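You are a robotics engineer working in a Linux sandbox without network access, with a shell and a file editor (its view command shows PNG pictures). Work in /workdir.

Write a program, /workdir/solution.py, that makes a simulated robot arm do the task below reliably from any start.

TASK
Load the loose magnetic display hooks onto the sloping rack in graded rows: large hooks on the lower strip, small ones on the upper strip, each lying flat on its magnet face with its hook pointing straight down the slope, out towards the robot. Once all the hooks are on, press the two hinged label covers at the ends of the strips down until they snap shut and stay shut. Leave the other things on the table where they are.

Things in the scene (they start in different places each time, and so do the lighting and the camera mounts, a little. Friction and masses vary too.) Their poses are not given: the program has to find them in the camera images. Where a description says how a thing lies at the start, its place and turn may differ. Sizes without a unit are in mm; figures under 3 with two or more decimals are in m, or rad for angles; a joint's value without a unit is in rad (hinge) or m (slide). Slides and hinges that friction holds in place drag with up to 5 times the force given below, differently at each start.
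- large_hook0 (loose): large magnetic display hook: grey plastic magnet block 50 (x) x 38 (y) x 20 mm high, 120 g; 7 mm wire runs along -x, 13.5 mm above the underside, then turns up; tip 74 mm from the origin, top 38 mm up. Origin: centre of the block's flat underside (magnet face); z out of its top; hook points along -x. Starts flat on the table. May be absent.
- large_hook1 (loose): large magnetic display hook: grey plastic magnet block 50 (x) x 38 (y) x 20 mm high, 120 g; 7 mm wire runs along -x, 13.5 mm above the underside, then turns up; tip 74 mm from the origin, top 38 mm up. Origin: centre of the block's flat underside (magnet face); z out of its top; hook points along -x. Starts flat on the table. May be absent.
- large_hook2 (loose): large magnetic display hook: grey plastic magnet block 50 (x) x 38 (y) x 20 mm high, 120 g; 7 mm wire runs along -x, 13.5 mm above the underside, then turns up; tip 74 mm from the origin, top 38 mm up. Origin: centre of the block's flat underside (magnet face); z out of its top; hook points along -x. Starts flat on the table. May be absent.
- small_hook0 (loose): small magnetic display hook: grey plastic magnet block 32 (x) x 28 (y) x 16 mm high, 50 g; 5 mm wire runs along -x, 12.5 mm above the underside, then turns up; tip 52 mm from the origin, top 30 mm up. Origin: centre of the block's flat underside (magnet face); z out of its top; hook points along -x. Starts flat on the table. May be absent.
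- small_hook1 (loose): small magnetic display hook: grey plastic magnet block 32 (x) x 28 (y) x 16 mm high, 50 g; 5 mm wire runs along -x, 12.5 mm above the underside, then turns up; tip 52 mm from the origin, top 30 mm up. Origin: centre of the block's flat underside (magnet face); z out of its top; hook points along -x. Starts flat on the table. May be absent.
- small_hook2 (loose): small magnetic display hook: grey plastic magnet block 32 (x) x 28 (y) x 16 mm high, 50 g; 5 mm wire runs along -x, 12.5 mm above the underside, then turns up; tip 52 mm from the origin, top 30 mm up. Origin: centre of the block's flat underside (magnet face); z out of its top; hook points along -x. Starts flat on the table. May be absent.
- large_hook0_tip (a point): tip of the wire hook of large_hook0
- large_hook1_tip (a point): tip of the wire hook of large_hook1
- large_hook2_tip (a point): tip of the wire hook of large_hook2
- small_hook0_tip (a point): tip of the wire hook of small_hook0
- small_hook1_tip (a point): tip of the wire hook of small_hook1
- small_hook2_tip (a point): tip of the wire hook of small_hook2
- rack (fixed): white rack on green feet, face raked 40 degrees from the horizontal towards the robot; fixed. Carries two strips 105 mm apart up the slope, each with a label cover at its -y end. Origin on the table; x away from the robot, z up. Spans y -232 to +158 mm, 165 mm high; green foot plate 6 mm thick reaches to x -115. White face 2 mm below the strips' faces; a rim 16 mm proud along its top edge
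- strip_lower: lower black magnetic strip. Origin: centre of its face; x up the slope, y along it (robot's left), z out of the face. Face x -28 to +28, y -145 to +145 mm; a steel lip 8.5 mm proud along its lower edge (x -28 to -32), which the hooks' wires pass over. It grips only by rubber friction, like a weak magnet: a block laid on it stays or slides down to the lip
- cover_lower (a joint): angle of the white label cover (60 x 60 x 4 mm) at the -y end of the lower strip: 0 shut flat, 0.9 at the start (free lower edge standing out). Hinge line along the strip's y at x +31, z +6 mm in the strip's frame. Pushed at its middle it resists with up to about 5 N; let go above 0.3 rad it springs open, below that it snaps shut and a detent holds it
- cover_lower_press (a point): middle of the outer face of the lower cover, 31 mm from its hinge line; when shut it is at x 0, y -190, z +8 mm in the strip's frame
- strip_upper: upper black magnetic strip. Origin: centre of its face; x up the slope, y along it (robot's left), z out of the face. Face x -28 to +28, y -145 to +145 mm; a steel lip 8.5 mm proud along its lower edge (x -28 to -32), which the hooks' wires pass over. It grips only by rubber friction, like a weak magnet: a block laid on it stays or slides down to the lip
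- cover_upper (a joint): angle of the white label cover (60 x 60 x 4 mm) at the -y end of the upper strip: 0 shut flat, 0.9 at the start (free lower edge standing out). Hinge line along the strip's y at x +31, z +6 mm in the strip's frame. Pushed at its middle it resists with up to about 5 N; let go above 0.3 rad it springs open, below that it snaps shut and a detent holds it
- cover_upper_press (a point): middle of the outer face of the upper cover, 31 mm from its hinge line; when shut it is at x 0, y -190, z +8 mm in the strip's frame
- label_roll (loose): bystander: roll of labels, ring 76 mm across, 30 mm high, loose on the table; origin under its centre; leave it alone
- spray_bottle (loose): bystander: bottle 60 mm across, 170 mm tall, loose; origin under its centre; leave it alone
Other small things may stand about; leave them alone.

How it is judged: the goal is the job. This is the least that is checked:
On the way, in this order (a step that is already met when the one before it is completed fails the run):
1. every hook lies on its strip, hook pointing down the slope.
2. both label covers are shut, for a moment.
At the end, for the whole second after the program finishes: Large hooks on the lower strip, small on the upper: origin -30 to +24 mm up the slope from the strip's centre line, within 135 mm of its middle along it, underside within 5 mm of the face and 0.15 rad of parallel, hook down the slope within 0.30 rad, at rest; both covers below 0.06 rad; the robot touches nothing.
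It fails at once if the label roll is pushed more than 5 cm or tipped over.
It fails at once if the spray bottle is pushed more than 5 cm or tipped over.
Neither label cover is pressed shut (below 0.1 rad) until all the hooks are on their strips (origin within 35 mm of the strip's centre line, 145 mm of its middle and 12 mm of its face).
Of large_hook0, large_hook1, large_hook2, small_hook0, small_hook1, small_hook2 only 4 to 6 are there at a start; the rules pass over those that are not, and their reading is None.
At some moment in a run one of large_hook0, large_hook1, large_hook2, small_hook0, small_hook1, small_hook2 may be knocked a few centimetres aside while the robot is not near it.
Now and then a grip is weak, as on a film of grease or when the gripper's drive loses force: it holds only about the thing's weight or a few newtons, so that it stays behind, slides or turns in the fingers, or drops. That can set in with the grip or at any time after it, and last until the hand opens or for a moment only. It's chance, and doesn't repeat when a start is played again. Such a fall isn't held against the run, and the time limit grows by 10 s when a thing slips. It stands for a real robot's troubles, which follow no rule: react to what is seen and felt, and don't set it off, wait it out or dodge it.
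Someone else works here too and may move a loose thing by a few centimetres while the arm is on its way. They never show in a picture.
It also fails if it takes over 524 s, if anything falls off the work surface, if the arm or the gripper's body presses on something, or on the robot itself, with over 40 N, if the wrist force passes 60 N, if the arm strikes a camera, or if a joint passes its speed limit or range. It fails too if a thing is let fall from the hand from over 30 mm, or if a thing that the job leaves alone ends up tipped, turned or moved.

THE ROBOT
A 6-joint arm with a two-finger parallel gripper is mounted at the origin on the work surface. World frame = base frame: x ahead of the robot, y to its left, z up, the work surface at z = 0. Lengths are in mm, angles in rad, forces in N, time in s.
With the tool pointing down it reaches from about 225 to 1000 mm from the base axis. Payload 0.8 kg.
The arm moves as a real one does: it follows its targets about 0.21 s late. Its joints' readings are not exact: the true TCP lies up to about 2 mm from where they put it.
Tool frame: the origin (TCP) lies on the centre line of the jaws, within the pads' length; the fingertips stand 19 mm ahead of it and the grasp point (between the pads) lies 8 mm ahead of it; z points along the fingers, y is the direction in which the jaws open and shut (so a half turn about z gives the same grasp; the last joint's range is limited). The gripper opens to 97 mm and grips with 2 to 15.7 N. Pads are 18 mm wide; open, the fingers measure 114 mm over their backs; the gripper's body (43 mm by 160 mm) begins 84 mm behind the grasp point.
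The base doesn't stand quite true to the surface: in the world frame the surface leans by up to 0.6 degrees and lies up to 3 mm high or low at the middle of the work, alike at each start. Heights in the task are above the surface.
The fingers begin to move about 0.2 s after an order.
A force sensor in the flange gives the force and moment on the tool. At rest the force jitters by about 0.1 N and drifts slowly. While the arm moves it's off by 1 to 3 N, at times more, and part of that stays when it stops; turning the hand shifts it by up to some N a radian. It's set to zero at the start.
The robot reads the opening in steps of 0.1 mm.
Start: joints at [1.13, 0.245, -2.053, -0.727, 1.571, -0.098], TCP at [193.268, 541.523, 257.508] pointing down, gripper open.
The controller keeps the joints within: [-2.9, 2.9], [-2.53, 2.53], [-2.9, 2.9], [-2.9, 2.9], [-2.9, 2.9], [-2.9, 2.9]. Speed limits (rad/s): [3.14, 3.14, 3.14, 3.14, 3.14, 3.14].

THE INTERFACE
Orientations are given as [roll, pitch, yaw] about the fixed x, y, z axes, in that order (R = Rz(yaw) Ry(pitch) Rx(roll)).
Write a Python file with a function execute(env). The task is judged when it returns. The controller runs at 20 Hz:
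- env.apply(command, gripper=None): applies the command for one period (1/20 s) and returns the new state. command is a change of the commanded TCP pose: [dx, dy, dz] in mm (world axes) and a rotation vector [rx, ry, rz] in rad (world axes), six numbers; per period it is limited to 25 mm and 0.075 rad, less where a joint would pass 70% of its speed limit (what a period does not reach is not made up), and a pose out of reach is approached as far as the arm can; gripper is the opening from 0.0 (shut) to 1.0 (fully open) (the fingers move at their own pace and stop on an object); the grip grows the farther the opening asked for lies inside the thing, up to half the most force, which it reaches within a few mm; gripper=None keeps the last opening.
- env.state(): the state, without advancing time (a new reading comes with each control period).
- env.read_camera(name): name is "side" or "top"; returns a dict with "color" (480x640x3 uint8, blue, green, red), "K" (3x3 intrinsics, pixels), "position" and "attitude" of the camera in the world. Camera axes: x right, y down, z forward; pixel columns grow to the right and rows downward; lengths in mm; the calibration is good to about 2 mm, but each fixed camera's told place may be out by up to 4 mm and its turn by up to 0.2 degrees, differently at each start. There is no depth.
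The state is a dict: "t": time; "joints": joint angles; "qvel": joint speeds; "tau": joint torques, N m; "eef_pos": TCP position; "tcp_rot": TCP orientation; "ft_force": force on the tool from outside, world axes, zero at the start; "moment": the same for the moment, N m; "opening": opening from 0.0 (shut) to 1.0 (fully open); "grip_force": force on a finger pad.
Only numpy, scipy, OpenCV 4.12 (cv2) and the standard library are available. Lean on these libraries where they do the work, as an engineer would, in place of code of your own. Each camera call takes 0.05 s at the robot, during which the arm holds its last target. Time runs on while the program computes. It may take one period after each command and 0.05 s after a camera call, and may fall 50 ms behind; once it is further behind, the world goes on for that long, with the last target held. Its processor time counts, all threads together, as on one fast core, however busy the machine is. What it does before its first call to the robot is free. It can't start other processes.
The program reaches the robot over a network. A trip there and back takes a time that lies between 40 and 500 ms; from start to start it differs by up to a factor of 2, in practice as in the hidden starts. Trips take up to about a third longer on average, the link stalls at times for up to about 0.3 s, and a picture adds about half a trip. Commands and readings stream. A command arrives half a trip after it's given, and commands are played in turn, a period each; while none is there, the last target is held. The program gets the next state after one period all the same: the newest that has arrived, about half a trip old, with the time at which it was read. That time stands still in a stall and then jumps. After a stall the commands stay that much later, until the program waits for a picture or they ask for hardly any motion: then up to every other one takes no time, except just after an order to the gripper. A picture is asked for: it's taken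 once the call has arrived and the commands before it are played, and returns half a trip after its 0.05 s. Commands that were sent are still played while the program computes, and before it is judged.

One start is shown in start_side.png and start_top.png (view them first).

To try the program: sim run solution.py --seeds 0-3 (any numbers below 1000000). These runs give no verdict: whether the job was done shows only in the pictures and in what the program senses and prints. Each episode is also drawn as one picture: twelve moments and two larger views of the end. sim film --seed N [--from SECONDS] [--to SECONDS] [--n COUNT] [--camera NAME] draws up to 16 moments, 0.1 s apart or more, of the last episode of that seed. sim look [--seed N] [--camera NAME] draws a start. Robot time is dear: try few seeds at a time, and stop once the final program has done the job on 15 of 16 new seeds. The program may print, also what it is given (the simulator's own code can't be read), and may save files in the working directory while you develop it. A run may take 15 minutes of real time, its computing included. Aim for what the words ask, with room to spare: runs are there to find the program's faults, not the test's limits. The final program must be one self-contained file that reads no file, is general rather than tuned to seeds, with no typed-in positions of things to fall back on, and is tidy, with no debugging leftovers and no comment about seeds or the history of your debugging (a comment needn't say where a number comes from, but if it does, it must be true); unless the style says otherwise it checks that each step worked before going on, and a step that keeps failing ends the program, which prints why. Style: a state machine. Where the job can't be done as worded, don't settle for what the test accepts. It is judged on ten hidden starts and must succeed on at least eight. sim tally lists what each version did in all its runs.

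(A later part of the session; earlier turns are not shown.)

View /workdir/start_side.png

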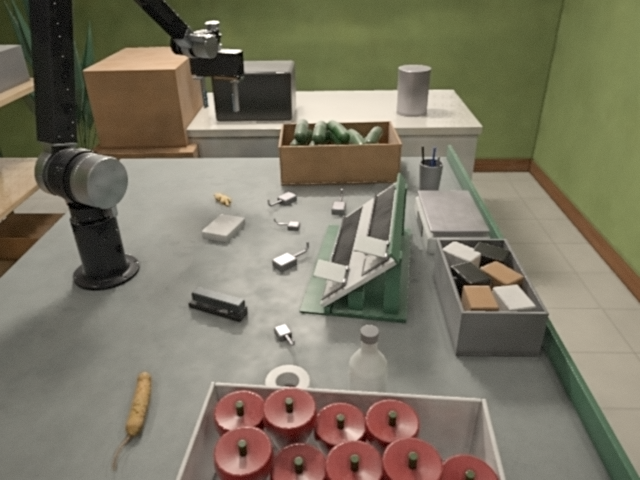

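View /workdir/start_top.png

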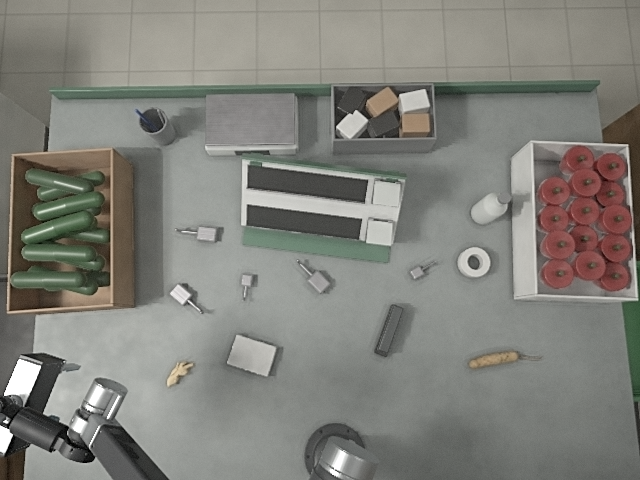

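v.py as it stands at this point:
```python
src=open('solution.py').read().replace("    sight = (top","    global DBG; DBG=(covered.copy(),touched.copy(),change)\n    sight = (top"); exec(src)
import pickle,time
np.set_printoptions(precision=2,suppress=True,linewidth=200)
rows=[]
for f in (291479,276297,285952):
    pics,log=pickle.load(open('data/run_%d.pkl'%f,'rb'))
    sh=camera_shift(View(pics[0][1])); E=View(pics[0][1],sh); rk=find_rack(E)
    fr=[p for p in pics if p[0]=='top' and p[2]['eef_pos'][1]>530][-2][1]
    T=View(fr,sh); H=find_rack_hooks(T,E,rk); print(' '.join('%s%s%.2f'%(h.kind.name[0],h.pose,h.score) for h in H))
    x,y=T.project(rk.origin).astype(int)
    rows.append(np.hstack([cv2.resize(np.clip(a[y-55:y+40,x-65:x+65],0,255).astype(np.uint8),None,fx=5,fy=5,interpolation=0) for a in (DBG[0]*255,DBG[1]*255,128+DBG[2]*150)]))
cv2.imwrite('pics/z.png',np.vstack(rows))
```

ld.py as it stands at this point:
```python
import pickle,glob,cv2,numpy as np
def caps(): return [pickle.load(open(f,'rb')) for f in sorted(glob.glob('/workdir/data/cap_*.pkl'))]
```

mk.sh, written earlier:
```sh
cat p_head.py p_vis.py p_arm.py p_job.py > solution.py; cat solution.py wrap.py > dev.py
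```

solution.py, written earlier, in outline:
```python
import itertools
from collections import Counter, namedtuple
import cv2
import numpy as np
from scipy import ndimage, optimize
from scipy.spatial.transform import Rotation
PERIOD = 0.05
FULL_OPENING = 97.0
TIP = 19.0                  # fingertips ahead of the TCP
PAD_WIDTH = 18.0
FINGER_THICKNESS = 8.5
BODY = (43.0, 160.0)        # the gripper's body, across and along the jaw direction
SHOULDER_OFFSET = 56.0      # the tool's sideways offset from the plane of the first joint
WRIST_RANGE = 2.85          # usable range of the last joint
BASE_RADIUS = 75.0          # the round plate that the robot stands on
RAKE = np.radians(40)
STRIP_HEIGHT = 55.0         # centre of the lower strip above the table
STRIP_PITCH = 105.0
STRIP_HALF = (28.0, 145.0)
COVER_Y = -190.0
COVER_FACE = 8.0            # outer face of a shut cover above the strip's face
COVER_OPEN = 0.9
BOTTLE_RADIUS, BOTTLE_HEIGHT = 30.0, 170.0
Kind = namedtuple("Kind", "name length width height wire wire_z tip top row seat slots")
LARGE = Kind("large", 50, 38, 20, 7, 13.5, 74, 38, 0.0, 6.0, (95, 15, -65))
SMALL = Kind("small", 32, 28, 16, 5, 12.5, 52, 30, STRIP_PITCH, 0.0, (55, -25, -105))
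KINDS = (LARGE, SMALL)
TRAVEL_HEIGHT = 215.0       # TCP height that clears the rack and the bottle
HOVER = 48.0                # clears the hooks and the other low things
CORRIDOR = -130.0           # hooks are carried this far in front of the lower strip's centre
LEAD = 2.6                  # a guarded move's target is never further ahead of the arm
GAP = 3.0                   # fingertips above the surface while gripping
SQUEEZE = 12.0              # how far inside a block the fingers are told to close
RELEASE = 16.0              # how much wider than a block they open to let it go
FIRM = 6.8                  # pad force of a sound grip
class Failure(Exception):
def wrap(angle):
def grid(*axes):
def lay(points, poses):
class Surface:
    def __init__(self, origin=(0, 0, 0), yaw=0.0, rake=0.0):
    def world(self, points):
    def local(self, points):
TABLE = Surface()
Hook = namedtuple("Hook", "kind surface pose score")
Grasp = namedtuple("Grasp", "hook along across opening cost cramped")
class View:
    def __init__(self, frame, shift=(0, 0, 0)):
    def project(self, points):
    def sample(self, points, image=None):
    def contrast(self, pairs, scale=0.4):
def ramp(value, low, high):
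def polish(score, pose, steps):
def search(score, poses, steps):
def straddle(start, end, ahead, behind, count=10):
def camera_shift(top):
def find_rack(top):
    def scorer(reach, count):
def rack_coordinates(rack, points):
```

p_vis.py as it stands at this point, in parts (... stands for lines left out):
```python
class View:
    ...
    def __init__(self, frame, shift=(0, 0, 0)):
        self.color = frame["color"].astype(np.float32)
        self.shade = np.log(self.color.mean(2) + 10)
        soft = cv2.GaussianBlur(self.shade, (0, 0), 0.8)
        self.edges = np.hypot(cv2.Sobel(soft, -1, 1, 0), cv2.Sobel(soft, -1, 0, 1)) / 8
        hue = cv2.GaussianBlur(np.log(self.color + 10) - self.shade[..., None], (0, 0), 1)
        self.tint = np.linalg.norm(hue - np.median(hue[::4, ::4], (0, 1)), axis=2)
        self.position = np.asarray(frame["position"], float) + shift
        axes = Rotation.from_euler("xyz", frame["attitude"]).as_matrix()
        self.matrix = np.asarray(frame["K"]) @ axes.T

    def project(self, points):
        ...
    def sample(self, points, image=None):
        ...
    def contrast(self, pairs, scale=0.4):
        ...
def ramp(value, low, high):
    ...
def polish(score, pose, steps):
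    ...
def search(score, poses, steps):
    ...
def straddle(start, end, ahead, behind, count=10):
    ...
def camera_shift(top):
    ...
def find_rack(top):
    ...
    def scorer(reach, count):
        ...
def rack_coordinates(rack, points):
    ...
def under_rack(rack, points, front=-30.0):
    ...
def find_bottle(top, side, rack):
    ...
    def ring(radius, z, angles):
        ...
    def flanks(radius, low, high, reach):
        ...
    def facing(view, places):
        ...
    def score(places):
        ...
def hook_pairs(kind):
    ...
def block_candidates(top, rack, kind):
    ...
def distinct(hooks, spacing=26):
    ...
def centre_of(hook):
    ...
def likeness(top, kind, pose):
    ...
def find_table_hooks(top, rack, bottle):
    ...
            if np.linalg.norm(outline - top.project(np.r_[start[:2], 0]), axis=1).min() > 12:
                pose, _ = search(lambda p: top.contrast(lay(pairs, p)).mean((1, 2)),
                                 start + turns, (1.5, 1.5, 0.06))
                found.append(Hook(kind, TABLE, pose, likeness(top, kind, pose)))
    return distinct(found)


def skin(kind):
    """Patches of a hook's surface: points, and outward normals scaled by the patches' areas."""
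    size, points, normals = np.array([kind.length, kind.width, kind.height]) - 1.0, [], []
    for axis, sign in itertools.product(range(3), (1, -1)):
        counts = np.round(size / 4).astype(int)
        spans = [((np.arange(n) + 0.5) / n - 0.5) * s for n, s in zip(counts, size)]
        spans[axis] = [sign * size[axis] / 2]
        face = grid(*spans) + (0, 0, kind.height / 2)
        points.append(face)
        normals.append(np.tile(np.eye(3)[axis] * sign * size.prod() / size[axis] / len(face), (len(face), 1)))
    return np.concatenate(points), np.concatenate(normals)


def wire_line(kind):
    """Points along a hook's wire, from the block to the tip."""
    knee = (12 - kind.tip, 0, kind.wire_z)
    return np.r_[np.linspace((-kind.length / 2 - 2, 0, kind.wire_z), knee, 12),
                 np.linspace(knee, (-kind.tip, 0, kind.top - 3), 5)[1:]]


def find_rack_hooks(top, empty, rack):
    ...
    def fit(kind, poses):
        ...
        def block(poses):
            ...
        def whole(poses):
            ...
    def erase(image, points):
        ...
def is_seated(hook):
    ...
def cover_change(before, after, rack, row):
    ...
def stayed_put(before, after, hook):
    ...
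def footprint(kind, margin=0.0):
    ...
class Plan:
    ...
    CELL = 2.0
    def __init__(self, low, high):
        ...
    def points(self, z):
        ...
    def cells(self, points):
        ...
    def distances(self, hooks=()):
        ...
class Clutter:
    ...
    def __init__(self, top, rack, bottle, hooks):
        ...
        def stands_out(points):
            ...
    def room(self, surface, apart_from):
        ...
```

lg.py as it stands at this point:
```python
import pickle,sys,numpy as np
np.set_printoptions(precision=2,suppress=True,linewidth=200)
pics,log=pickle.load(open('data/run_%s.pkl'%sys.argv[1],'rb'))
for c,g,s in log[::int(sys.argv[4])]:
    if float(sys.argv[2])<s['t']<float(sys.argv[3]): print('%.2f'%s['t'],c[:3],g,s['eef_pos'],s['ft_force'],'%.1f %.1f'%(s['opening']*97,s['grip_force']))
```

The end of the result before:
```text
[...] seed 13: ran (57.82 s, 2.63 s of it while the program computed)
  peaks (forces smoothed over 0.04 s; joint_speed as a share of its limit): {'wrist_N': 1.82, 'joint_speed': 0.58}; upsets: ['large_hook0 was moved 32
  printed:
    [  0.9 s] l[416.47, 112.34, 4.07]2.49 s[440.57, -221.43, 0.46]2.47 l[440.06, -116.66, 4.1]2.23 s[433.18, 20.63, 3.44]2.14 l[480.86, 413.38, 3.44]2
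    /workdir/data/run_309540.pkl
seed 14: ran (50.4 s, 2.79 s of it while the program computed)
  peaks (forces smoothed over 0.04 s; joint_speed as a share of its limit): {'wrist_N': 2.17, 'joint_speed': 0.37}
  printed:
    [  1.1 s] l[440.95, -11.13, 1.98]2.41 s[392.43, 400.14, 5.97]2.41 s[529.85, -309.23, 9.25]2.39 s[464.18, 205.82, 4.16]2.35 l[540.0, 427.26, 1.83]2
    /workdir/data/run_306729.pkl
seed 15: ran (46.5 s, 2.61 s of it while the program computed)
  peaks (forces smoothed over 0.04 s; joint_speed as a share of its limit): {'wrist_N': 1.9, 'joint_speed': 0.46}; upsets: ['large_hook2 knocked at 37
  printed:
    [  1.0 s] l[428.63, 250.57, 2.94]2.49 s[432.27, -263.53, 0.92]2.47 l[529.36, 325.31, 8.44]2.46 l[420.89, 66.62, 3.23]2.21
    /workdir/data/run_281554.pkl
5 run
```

```bash
cd /workdir; cat > v.py <<'E'
import pickle,cv2,numpy as np
R=[]
for f in (311847,295946,309540,306729,281554):
    pics,log=pickle.load(open('data/run_%d.pkl'%f,'rb'))
    R.append(np.hstack([cv2.resize(pics[-2][1]['color'][225:350,185:485],None,fx=3.2,fy=3.2,interpolation=cv2.INTER_CUBIC),cv2.resize(pics[-1][1]['color'][190:370,170:370],(444,400),interpolation=cv2.INTER_CUBIC)]))
cv2.imwrite('pics/z.png',np.vstack(R))
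E
python3 v.py
```

View /workdir/pics/z.png

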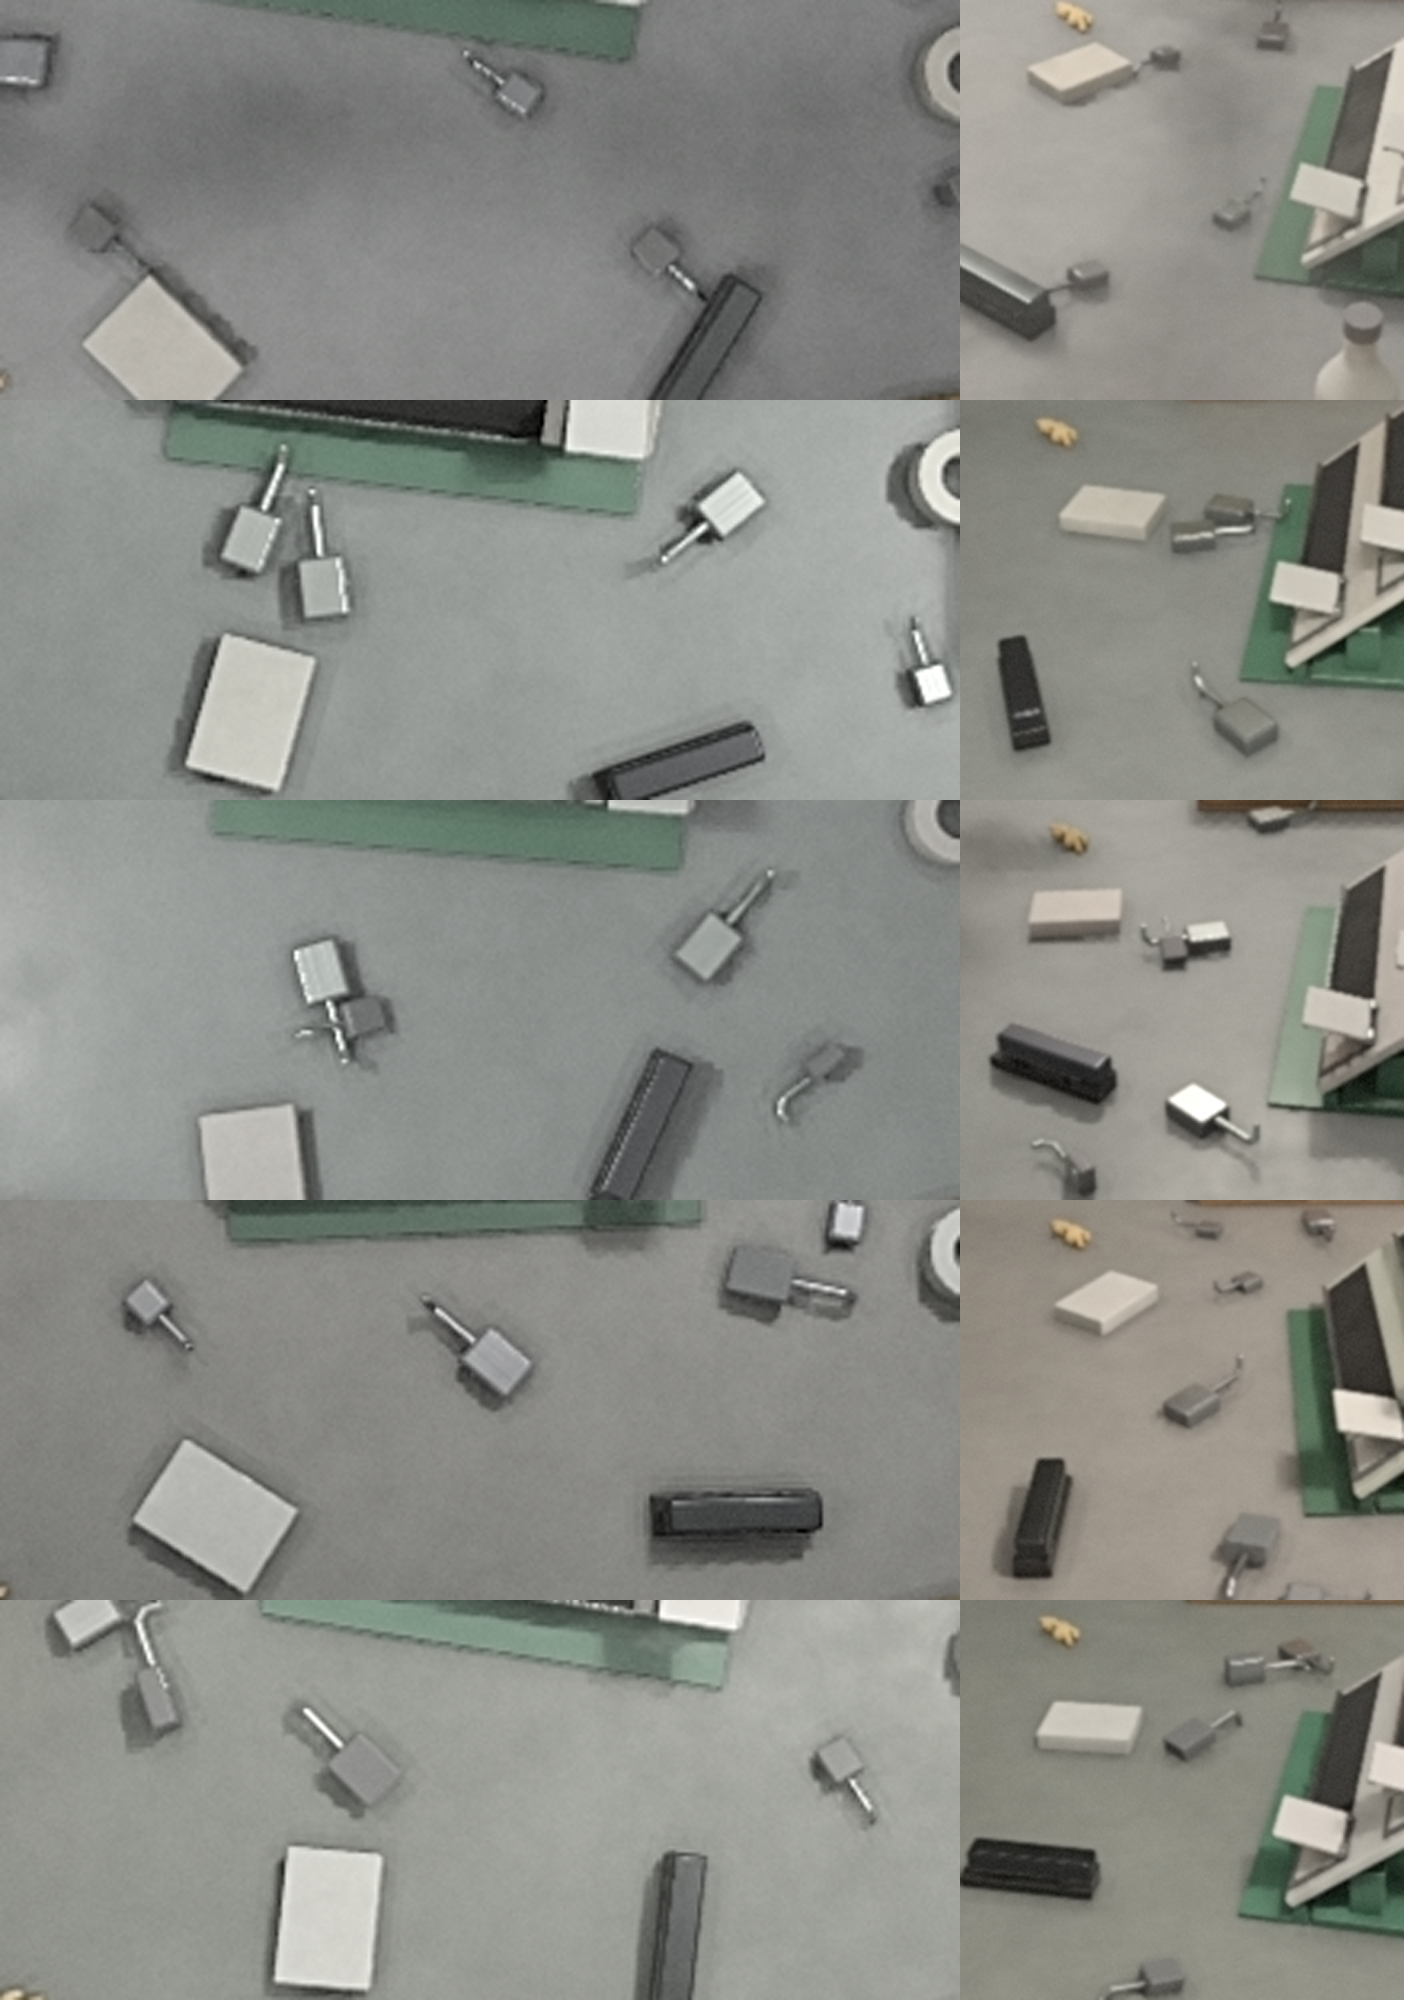

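```bash
cd /workdir; python3 - <<'E'
s=open('p_vis.py').read()
s=s.replace('''    knee = (12 - kind.tip, 0, kind.wire_z)
    return np.r_[np.linspace((-kind.length / 2 - 2, 0, kind.wire_z), knee, 12),
                 np.linspace(knee, (-kind.tip, 0, kind.top - 3), 5)[1:]]''','''    rise, bend = kind.top - kind.wire / 2 - kind.wire_z, np.linspace(0, np.pi / 2, 7)
    run = np.linspace(-kind.length / 2 - 3, rise - kind.tip, 7)[:-1]
    x = np.r_[run, rise * (1 - np.sin(bend)) - kind.tip]
    return np.c_[x, 0 * x, kind.wire_z + np.r_[0 * run, rise * (1 - np.cos(bend))]]''')
s=s.replace('''        self.edges = np.hypot(cv2.Sobel(soft, -1, 1, 0), cv2.Sobel(soft, -1, 0, 1)) / 8
''','''        self.slopes = np.array([cv2.Sobel(soft, -1, 1, 0), cv2.Sobel(soft, -1, 0, 1)]) / 8
        self.edges = np.hypot(*self.slopes)
''')
s=s.replace('''def skin(kind):''','''def rest(kind, attitude, points):
    """Points of a hook as it rests in an attitude, with the block's centre over the origin."""
    droop = np.arctan2(kind.top - kind.height, kind.tip + kind.length / 2)
    roll, pitch = {"flat": (0, 0), "left": (-np.pi / 2, 0), "right": (np.pi / 2, 0),
                   "end": (0, np.pi / 2), "back": (np.pi, droop)}[attitude]
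    turn = Rotation.from_euler("xy", (roll, pitch)).as_matrix()
    height = np.abs(turn[2]) @ (kind.length, kind.width, kind.height) / 2
    return (points - np.array([0, 0, kind.height / 2])) @ turn.T + (0, 0, height)


def outline_scorer(view, weight, kind, attitude):
    """Score of poses by the picture's edges along a hook's visible creases and its wire."""
    half, eye = np.array([kind.length, kind.width, kind.height]) / 2 - 1, np.eye(3)
    lines, faces = [], []
    for i, j, k in ((0, 1, 2), (1, 2, 0), (2, 0, 1)):
        for a, b in itertools.product((1, -1), (1, -1)):
            middle = half * (a * eye[j] + b * eye[k]) + (0, 0, kind.height / 2)
            lines.append(np.linspace(middle - 0.9 * half * eye[i], middle + 0.9 * half * eye[i], 5))
            faces.append((a * eye[j], b * eye[k]))
    lines, wire = rest(kind, attitude, np.array(lines)), rest(kind, attitude, wire_line(kind))
    faces = rest(kind, attitude, np.array(faces)) - rest(kind, attitude, np.zeros(3))
    slopes = view.slopes * weight

    def along(points, offset):
        pixels = view.project(points)
        step, middle = np.diff(pixels, axis=-2), (pixels[..., 1:, :] + pixels[..., :-1, :]) / 2
        length = np.linalg.norm(step, axis=-1) + 1e-6
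        normal = step[..., ::-1] * (1, -1) / length[..., None]
        u, v = np.moveaxis(middle + offset * normal, -1, 0)
        across = sum(ndimage.map_coordinates(slopes[i], [v, u], order=1) * normal[..., i] for i in (0, 1))
        return length, across

    def score(poses):
        sight = view.position - np.r_[poses[:, :2].mean(0), 0]
        visible = (lay(faces, poses * (0, 0, 1)) @ sight).max(2) > 0
        length, across = along(lay(lines, poses), 0)
        block = (visible[..., None] * length * (np.tanh(np.abs(across) / 0.05) - 0.4)).sum((1, 2))
        (length, left), (_, right) = (along(lay(wire, poses), offset) for offset in (1.2, -1.2))
        return block + 3 * (length * (np.tanh(np.abs(left - right) / 0.07) - 0.4)).sum(1)
    return score


def skin(kind):''')
open('p_vis.py','w').write(s)
E
sh mk.sh; cat > at.py <<'E'
from solution import *
import pickle,sys,time
from multiprocessing import Pool
cv2.setNumThreads(1)
np.set_printoptions(precision=1,suppress=True,linewidth=200)
ATT=('flat','back','left','right','end')
def side_shift(fr,hooks):
    v=View(fr); base=v.position.copy(); S=[outline_scorer(v,1,h.kind,'flat') for h in hooks]
    def sc(ps):
        o=[]
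        for p in ps:
            v.position=base+(p[0],0,p[1]); o.append(sum(s(h.pose[None])[0] for s,h in zip(S,hooks)))
        return np.array(o)
    p,_=search(sc,grid(np.arange(-9,10,3),np.arange(-9,10,3)),(1,1)); return np.array([p[0],0,p[1]])
def job(a):
    f,t=a; pics,log=pickle.load(open('data/run_%s.pkl'%f,'rb'))
    sh=camera_shift(View(pics[0][1])); E=View(pics[0][1],sh); rk=find_rack(E); b=find_bottle(E,View(pics[2][1]),rk)
    H=[h for h in find_table_hooks(E,rk,b) if h.score>1.4]; ss=side_shift(pics[2][1],H); E2=View(pics[2][1],ss)
    j=min([j for j,p in enumerate(pics) if p[0]=='top'],key=lambda j:abs(pics[j][2]['t']-t))
    V=[View(pics[j][1],sh),View(pics[j+1][1],ss)]
    W=[ramp(cv2.dilate(cv2.GaussianBlur(np.abs(v.shade-e.shade),(0,0),1),np.ones((5,5))),.05,.1) for v,e in zip(V,(E,E2))]
    out='%s %s %s\n'%(f,t,ss); t0=time.process_time()
    P=grid(np.arange(250,720,4),np.arange(-450,450,4),[15]); P=P[~under_rack(rk,P,-30)]
    act=cv2.GaussianBlur(np.tanh(V[0].edges*W[0]/.05),(0,0),4); ims=[v.color.copy() for v in V]; res=[]
    for n in range(4):
        a=V[0].sample(P,act)
        if a.max()<.25: break
        c=P[a.argmax()]; near=P[(np.linalg.norm(P-c,axis=1)<40)&(a>.6*a.max())][:,:2]
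        poses=np.c_[np.repeat(near,24,0),np.tile(np.arange(24)*np.pi/12,len(near))]; R=[]
        for k in KINDS:
            for at in ATT:
                S=[outline_scorer(v,w,k,at) for v,w in zip(V,W)]; sc=lambda p:S[0](p)+S[1](p)
                s=sc(poses); p,s=max((polish(sc,poses[i],(2,2,.1)) for i in np.argsort(-s)[:4]),key=lambda r:r[1]); R.append((s,k,at,p))
        R.sort(key=lambda r:-r[0]); s,k,at,p=R[0]; res.append(R[0])
        out+='  %.2f %d %s '%(a.max(),len(near),p)+' '.join('%s-%s %.0f'%(r[1].name[0],r[2],r[0]) for r in R[:5])+'\n'
        for v,w in zip(V,W):
            for pts in (skin(k)[0],wire_line(k)):
                m=np.zeros(w.shape,np.uint8); cv2.fillConvexPoly(m,cv2.convexHull(v.project(lay(rest(k,at,pts),p)[0]).round().astype(np.int32)),1); w[cv2.dilate(m,np.ones((5,5)))>0]=0
        act=cv2.GaussianBlur(np.tanh(V[0].edges*W[0]/.05),(0,0),4); P=P[np.linalg.norm(P-c,axis=1)>12]
    T=[]
    for s,k,at,p in res:
        r=[]
        for v in V:
            x,y=v.project(np.r_[p[:2],15]).astype(int); im=cv2.resize(v.color[y-36:y+36,x-36:x+36],None,fx=3,fy=3,interpolation=cv2.INTER_CUBIC).clip(0,255).astype(np.uint8)
            cs=grid((-k.length/2,k.length/2),(-k.width/2,k.width/2),(0,k.height))
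            for q in v.project(lay(rest(k,at,np.r_[cs,wire_line(k)[::2]]),p)[0]): cv2.circle(im,((q-(x-36,y-36)+.5)*3).astype(int),1,(0,0,255),-1)
            cv2.putText(im,'%s %s %.0f'%(k.name,at,s),(0,14),0,.5,(0,255,255)); r.append(im)
        if s>15: T.append(np.hstack(r))
    return out+'  t %.1f'%(time.process_time()-t0),T
if __name__=='__main__':
  J=[(f,999) for f in (311847,295946,309540,306729,281554)]+[(276297,t) for t in (21,58,81,101)]+[(299205,t) for t in (62,80)]
  with Pool(4) as p: R=p.map(job,J)
  T=[]
  for o,t in R: print(o); T+=t
  while len(T)%4: T.append(T[0]*0)
  cv2.imwrite('pics/z.png',np.vstack([np.hstack(T[i:i+4]) for i in range(0,len(T),4)]))
E
python3 at.py
```

View /workdir/pics/z.png

```text
311847 999 [ 0.1  0.  -6.1]
  0.76 130 [ 338.2 -164.7    0.9] s-flat 79 s-back 75 s-right 69 s-left 68 l-left 39
  0.72 133 [ 394.6 -401.6    4.1] l-end 32 s-end 19 s-right -10 s-flat -17 s-left -19
  0.72 200 [461.8 -52.3   4.1] s-flat 76 s-back 64 s-left 43 s-right 41 l-flat 29
  0.69 164 [347.4 276.    0.9] s-back 73 l-flat 64 s-right 63 s-flat 63 s-left 62
  t 8.7
295946 999 [6.2 0.  2.6]
  0.90 175 [ 478.  -210.9    5.5] l-flat 150 l-back 134 l-left 92 l-right 87 s-right 84
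  0.87 230 [453.1 124.5   0.1] l-flat 116 l-right 113 l-back 112 l-left 100 s-back 95
  0.79 124 [493.1 145.2   5.3] s-right 48 s-flat 43 s-back 41 l-back 37 s-left 37
  0.74 103 [410.6 144.4   4.5] s-left 22 s-flat 16 s-right 15 s-back 14 s-end 11
  t 8.5
309540 999 [ 3.   0.  -2.6]
  0.85 244 [412.2 113.7   0.2] l-flat 136 l-back 123 l-left 117 l-right 115 s-flat 101
  0.82 139 [471.2 442.3   3.7] l-flat 152 l-back 135 l-left 120 l-right 113 s-right 88
  0.81 183 [ 429.8 -185.2    2.5] l-flat 178 l-back 154 l-left 117 l-right 115 s-back 104
  0.67 129 [ 333.  -285.9    5.1] s-right 85 s-left 74 s-back 70 s-flat 64 l-right 51
  t 8.9
306729 999 [5.4 0.  7. ]
  0.84 168 [455.7 251.3   0.7] s-flat 85 s-back 70 s-right 66 s-left 58 l-flat 49
  0.83 61 [556.9 -20.4   1.5] l-right 33 s-right 28 s-left 27 l-back 13 s-back 11
  0.83 191 [412.9 -29.8   4. ] l-back 117 l-flat 100 l-right 79 l-left 77 s-back 70
  0.80 43 [553.1  40.    4.4] l-right 15 s-right 14 l-left 12 s-back 9 s-left 7
  t 7.8
281554 999 [1.7 0.  6.3]
  0.79 143 [510.6 282.9   0.1] l-right 82 l-flat 77 l-left 75 l-back 70 s-left 68
  0.77 137 [ 423.5 -277.5    0.5] s-back 105 s-flat 94 s-right 83 s-left 77 l-back 64
  0.70 157 [410.4 101.    4. ] l-flat 98 l-left 66 l-back 60 l-right 57 s-flat 51
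  0.51 101 [438.4 283.1   3.7] s-right 8 s-left 7 s-back 2 s-flat -1 l-back -4
  t 8.1
276297 21 [-3.2  0.   8.9]
  0.62 95 [431.3  52.9   1.7] s-end 70 s-flat 38 s-back 37 l-end 34 s-right 26
  0.42 40 [ 275.5 -211.     2.9] s-flat 22 s-back 21 l-back 18 s-right 6 l-right 3
  0.26 14 [534.1 101.3   4.2] s-right -5 s-flat -7 s-left -7 l-left -9 l-right -11
  0.25 76 [444.7  41.8   4.7] s-end -25 s-flat -35 s-right -36 l-end -36 s-left -41
  t 6.6
276297 58 [-3.2  0.   8.9]
  0.85 112 [517.3 101.7   2.1] l-back 85 s-right 84 s-back 83 s-flat 80 s-left 78
  0.70 138 [424.1 195.2   4. ] s-back 83 s-flat 74 s-left 63 l-back 62 s-right 52
  0.66 105 [395.2 112.2   1.8] s-end 72 l-end 49 s-flat 40 s-back 35 s-right 26
  0.43 47 [475.1  96.7   3.2] s-end -8 s-right -11 s-left -16 s-back -21 s-flat -24
  t 7.4
276297 81 [-3.2  0.   8.9]
  0.86 111 [517.2 101.9   2.2] l-back 84 s-flat 81 l-flat 75 s-back 75 s-left 74
  0.83 235 [435.   74.5   0.2] s-back 91 s-flat 79 s-left 76 s-right 76 l-flat 62
  0.68 53 [405.3  49.3   4.4] s-right 16 s-left 12 s-end 2 s-flat 1 s-back 0
  0.51 49 [380.5  62.8   4.9] s-left -14 s-right -22 s-end -25 s-flat -30 s-back -33
  t 7.5
276297 101 [-3.2  0.   8.9]
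  0.86 231 [468.6  70.8   3.4] l-flat 98 l-right 95 l-back 92 s-back 91 s-flat 87
  0.73 112 [430.3  65.6   0.7] s-right 56 s-flat 37 s-left 37 s-back 32 s-end 30
  0.67 76 [525.9  95.    2. ] l-back 40 l-left 39 s-flat 33 s-left 32 l-flat 29
  0.60 52 [459.1  33.5   0.2] s-right -9 s-left -10 s-end -11 s-back -13 s-flat -14
  t 7.7
299205 62 [1.2 0.  7.2]
  0.87 166 [440.8   5.    1.1] l-flat 139 l-back 115 l-right 100 s-right 92 s-back 84
  0.83 186 [476.  160.2   0.6] s-flat 94 l-left 90 l-right 82 s-back 80 l-back 80
  0.80 141 [460.9 101.3   5.5] s-flat 89 s-back 80 l-flat 65 s-right 65 s-left 57
  0.75 107 [401.9 224.3   5.8] l-flat 51 l-left 39 s-flat 29 s-left 25 s-back 23
  t 8.4
299205 80 [1.2 0.  7.2]
  0.87 167 [437.7   7.9   1.2] l-flat 140 l-back 121 l-right 102 s-right 90 s-flat 87
  0.79 166 [458.8 100.9   5.6] s-flat 102 l-flat 95 s-back 95 l-right 88 l-back 73
  0.76 110 [401.7 224.3   5.8] l-flat 47 s-left 31 s-flat 26 s-back 22 l-left 19
  0.74 135 [496.  153.5   4.3] s-back 85 s-flat 77 l-back 73 l-flat 65 s-right 52
  t 7.9
```

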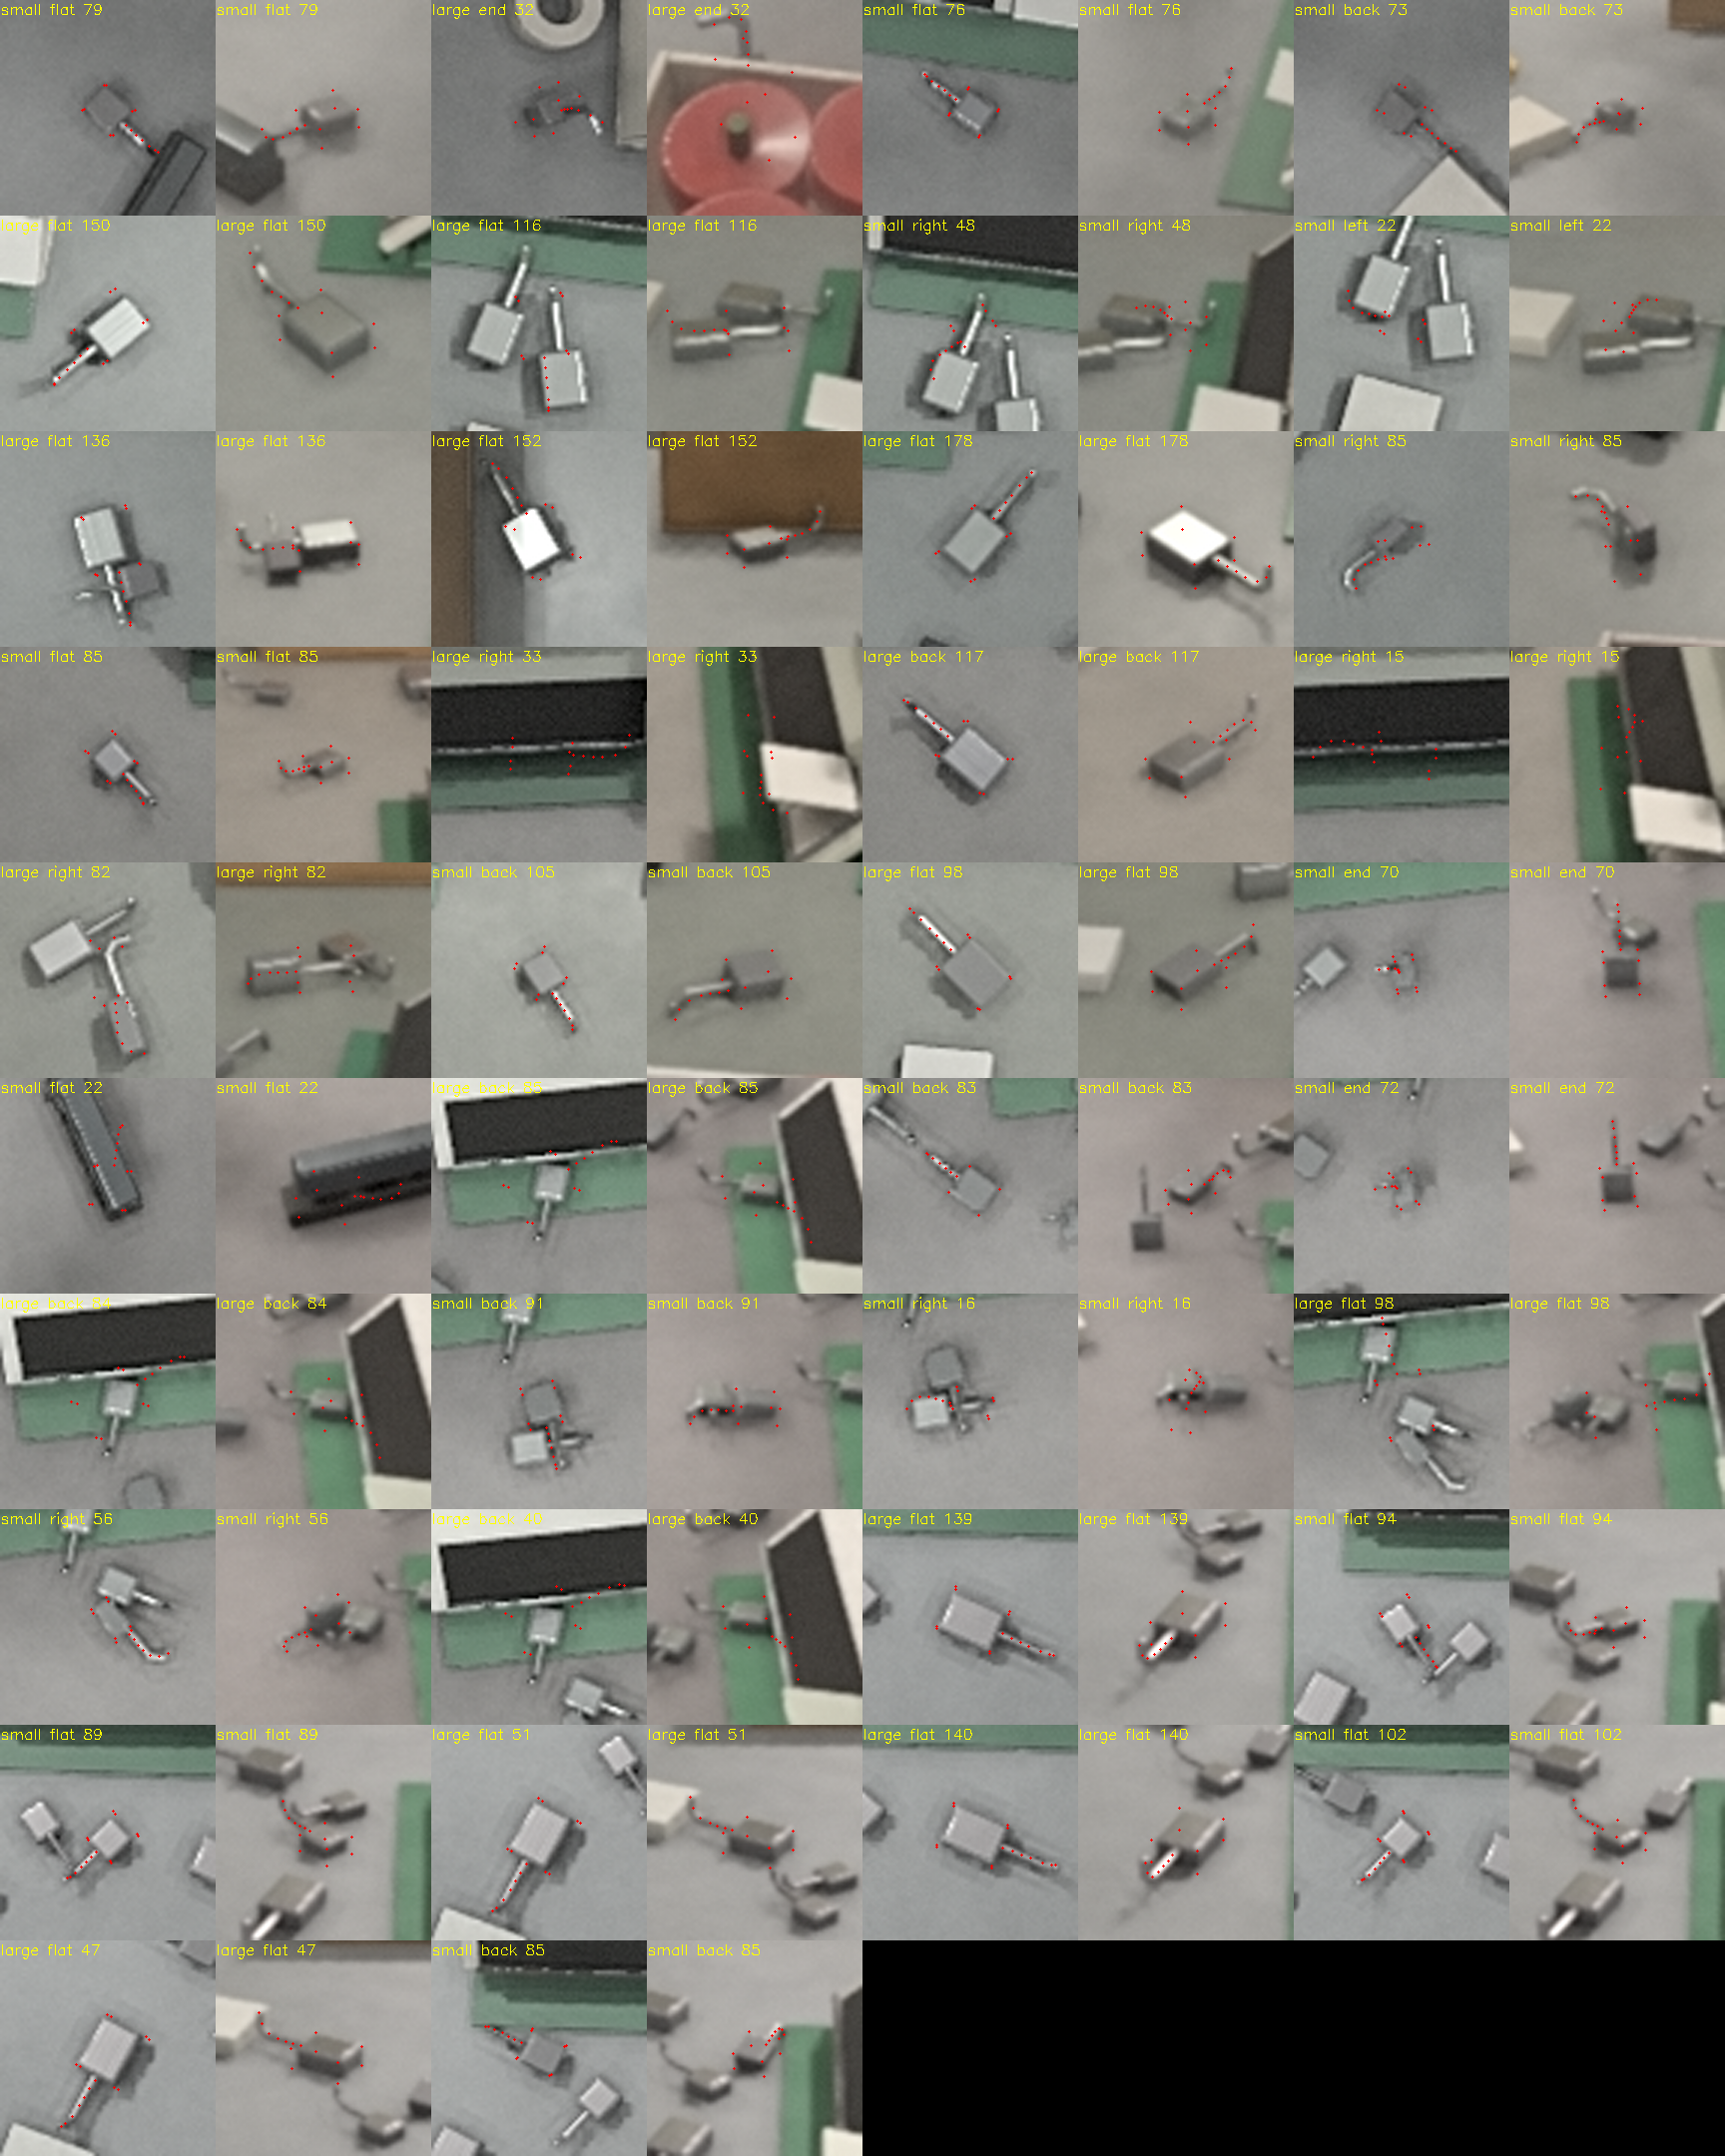

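```bash
cd /workdir; cat > v.py <<'E'
from at import *
from ld import caps
C=caps()
def one(i):
    f=C[i]['top'][0]; sh=camera_shift(View(f)); T=View(f,sh); rk=find_rack(T); fs=C[i]['side'][0]; b=find_bottle(T,View(fs),rk); H=[h for h in find_table_hooks(T,rk,b) if h.score>1.4]
    return sh,[(KINDS.index(h.kind),h.pose) for h in H],side_shift(fs,H),rk.origin,rk.yaw
with Pool(4) as p: R=p.map(one,range(len(C)))
pickle.dump(R,open('data/starts.pk','wb'))
print(np.array([r[2] for r in R])[:,[0,2]].T)
acc=[[],[]]
for c,r in zip(C,R):
    S=View(c['side'][0],r[2])
    for k,p in r[1]:
        if abs(np.cos(p[2]))>.75 and -300<p[1]<200 and p[0]<470:
            g=grid([0],np.arange(50,-15,-.5),np.arange(-90,40,.5))[:,[2,0,1]]
            acc[k].append(S.sample(lay(g,p),S.shade).reshape(130,-1))
ims=[]
for k,a in zip(KINDS,acc):
    a=np.array([x-np.median(x) for x in a]); print(len(a))
    for m in (128+np.median(a,0)*300,np.abs(a).mean(0)*600):
        im=cv2.cvtColor(cv2.resize(m.clip(0,255).astype(np.uint8),None,fx=3,fy=3),cv2.COLOR_GRAY2BGR)
        for x,_,z in np.r_[wire_line(k),grid((-k.length/2,k.length/2),[0],(0,k.height))]: cv2.circle(im,(int((x+90)*6),int((50-z)*6)),2,(0,0,255),-1)
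        ims.append(im)
cv2.imwrite('pics/z.png',np.vstack([np.hstack(ims[:2]),np.hstack(ims[2:])]))
E
python3 v.py
```

View /workdir/pics/z.png

```text
[[-2.7  1.2 -3.8 -0.4  0.5 -2.3  1.   4.5 -0.   1.1  0.1  2.7  3.   6.4  1.7  5.4 -0.6  3.1 -2.5 -0.5  1.5  3.2  2.7  6.6  3.  -1.   4.4 -0.5  5.6 -0.6  5.7  1.3 -0.4  0.9 -1.4  2.3  1.6  2.7 -0.7
   0.3 -6.4  1.5  3.6 -5.2  0.7  5.1 -1.   4.9]
 [ 4.6  7.2  9.2  5.2 -1.4  3.3  2.2  1.9  1.8  6.6 -6.1  3.3 -2.6  1.8  6.3  7.   1.5  4.8 -1.7  6.7  5.7  3.7  6.1  5.7 11.6  1.6  6.  -0.4  3.1  6.   3.2  6.2  1.9  3.8  4.2  8.4  1.1  2.4  8.8
  -0.7  0.5  4.2 -0.9  8.9  7.3  3.9  1.1  5. ]]
22
16
```

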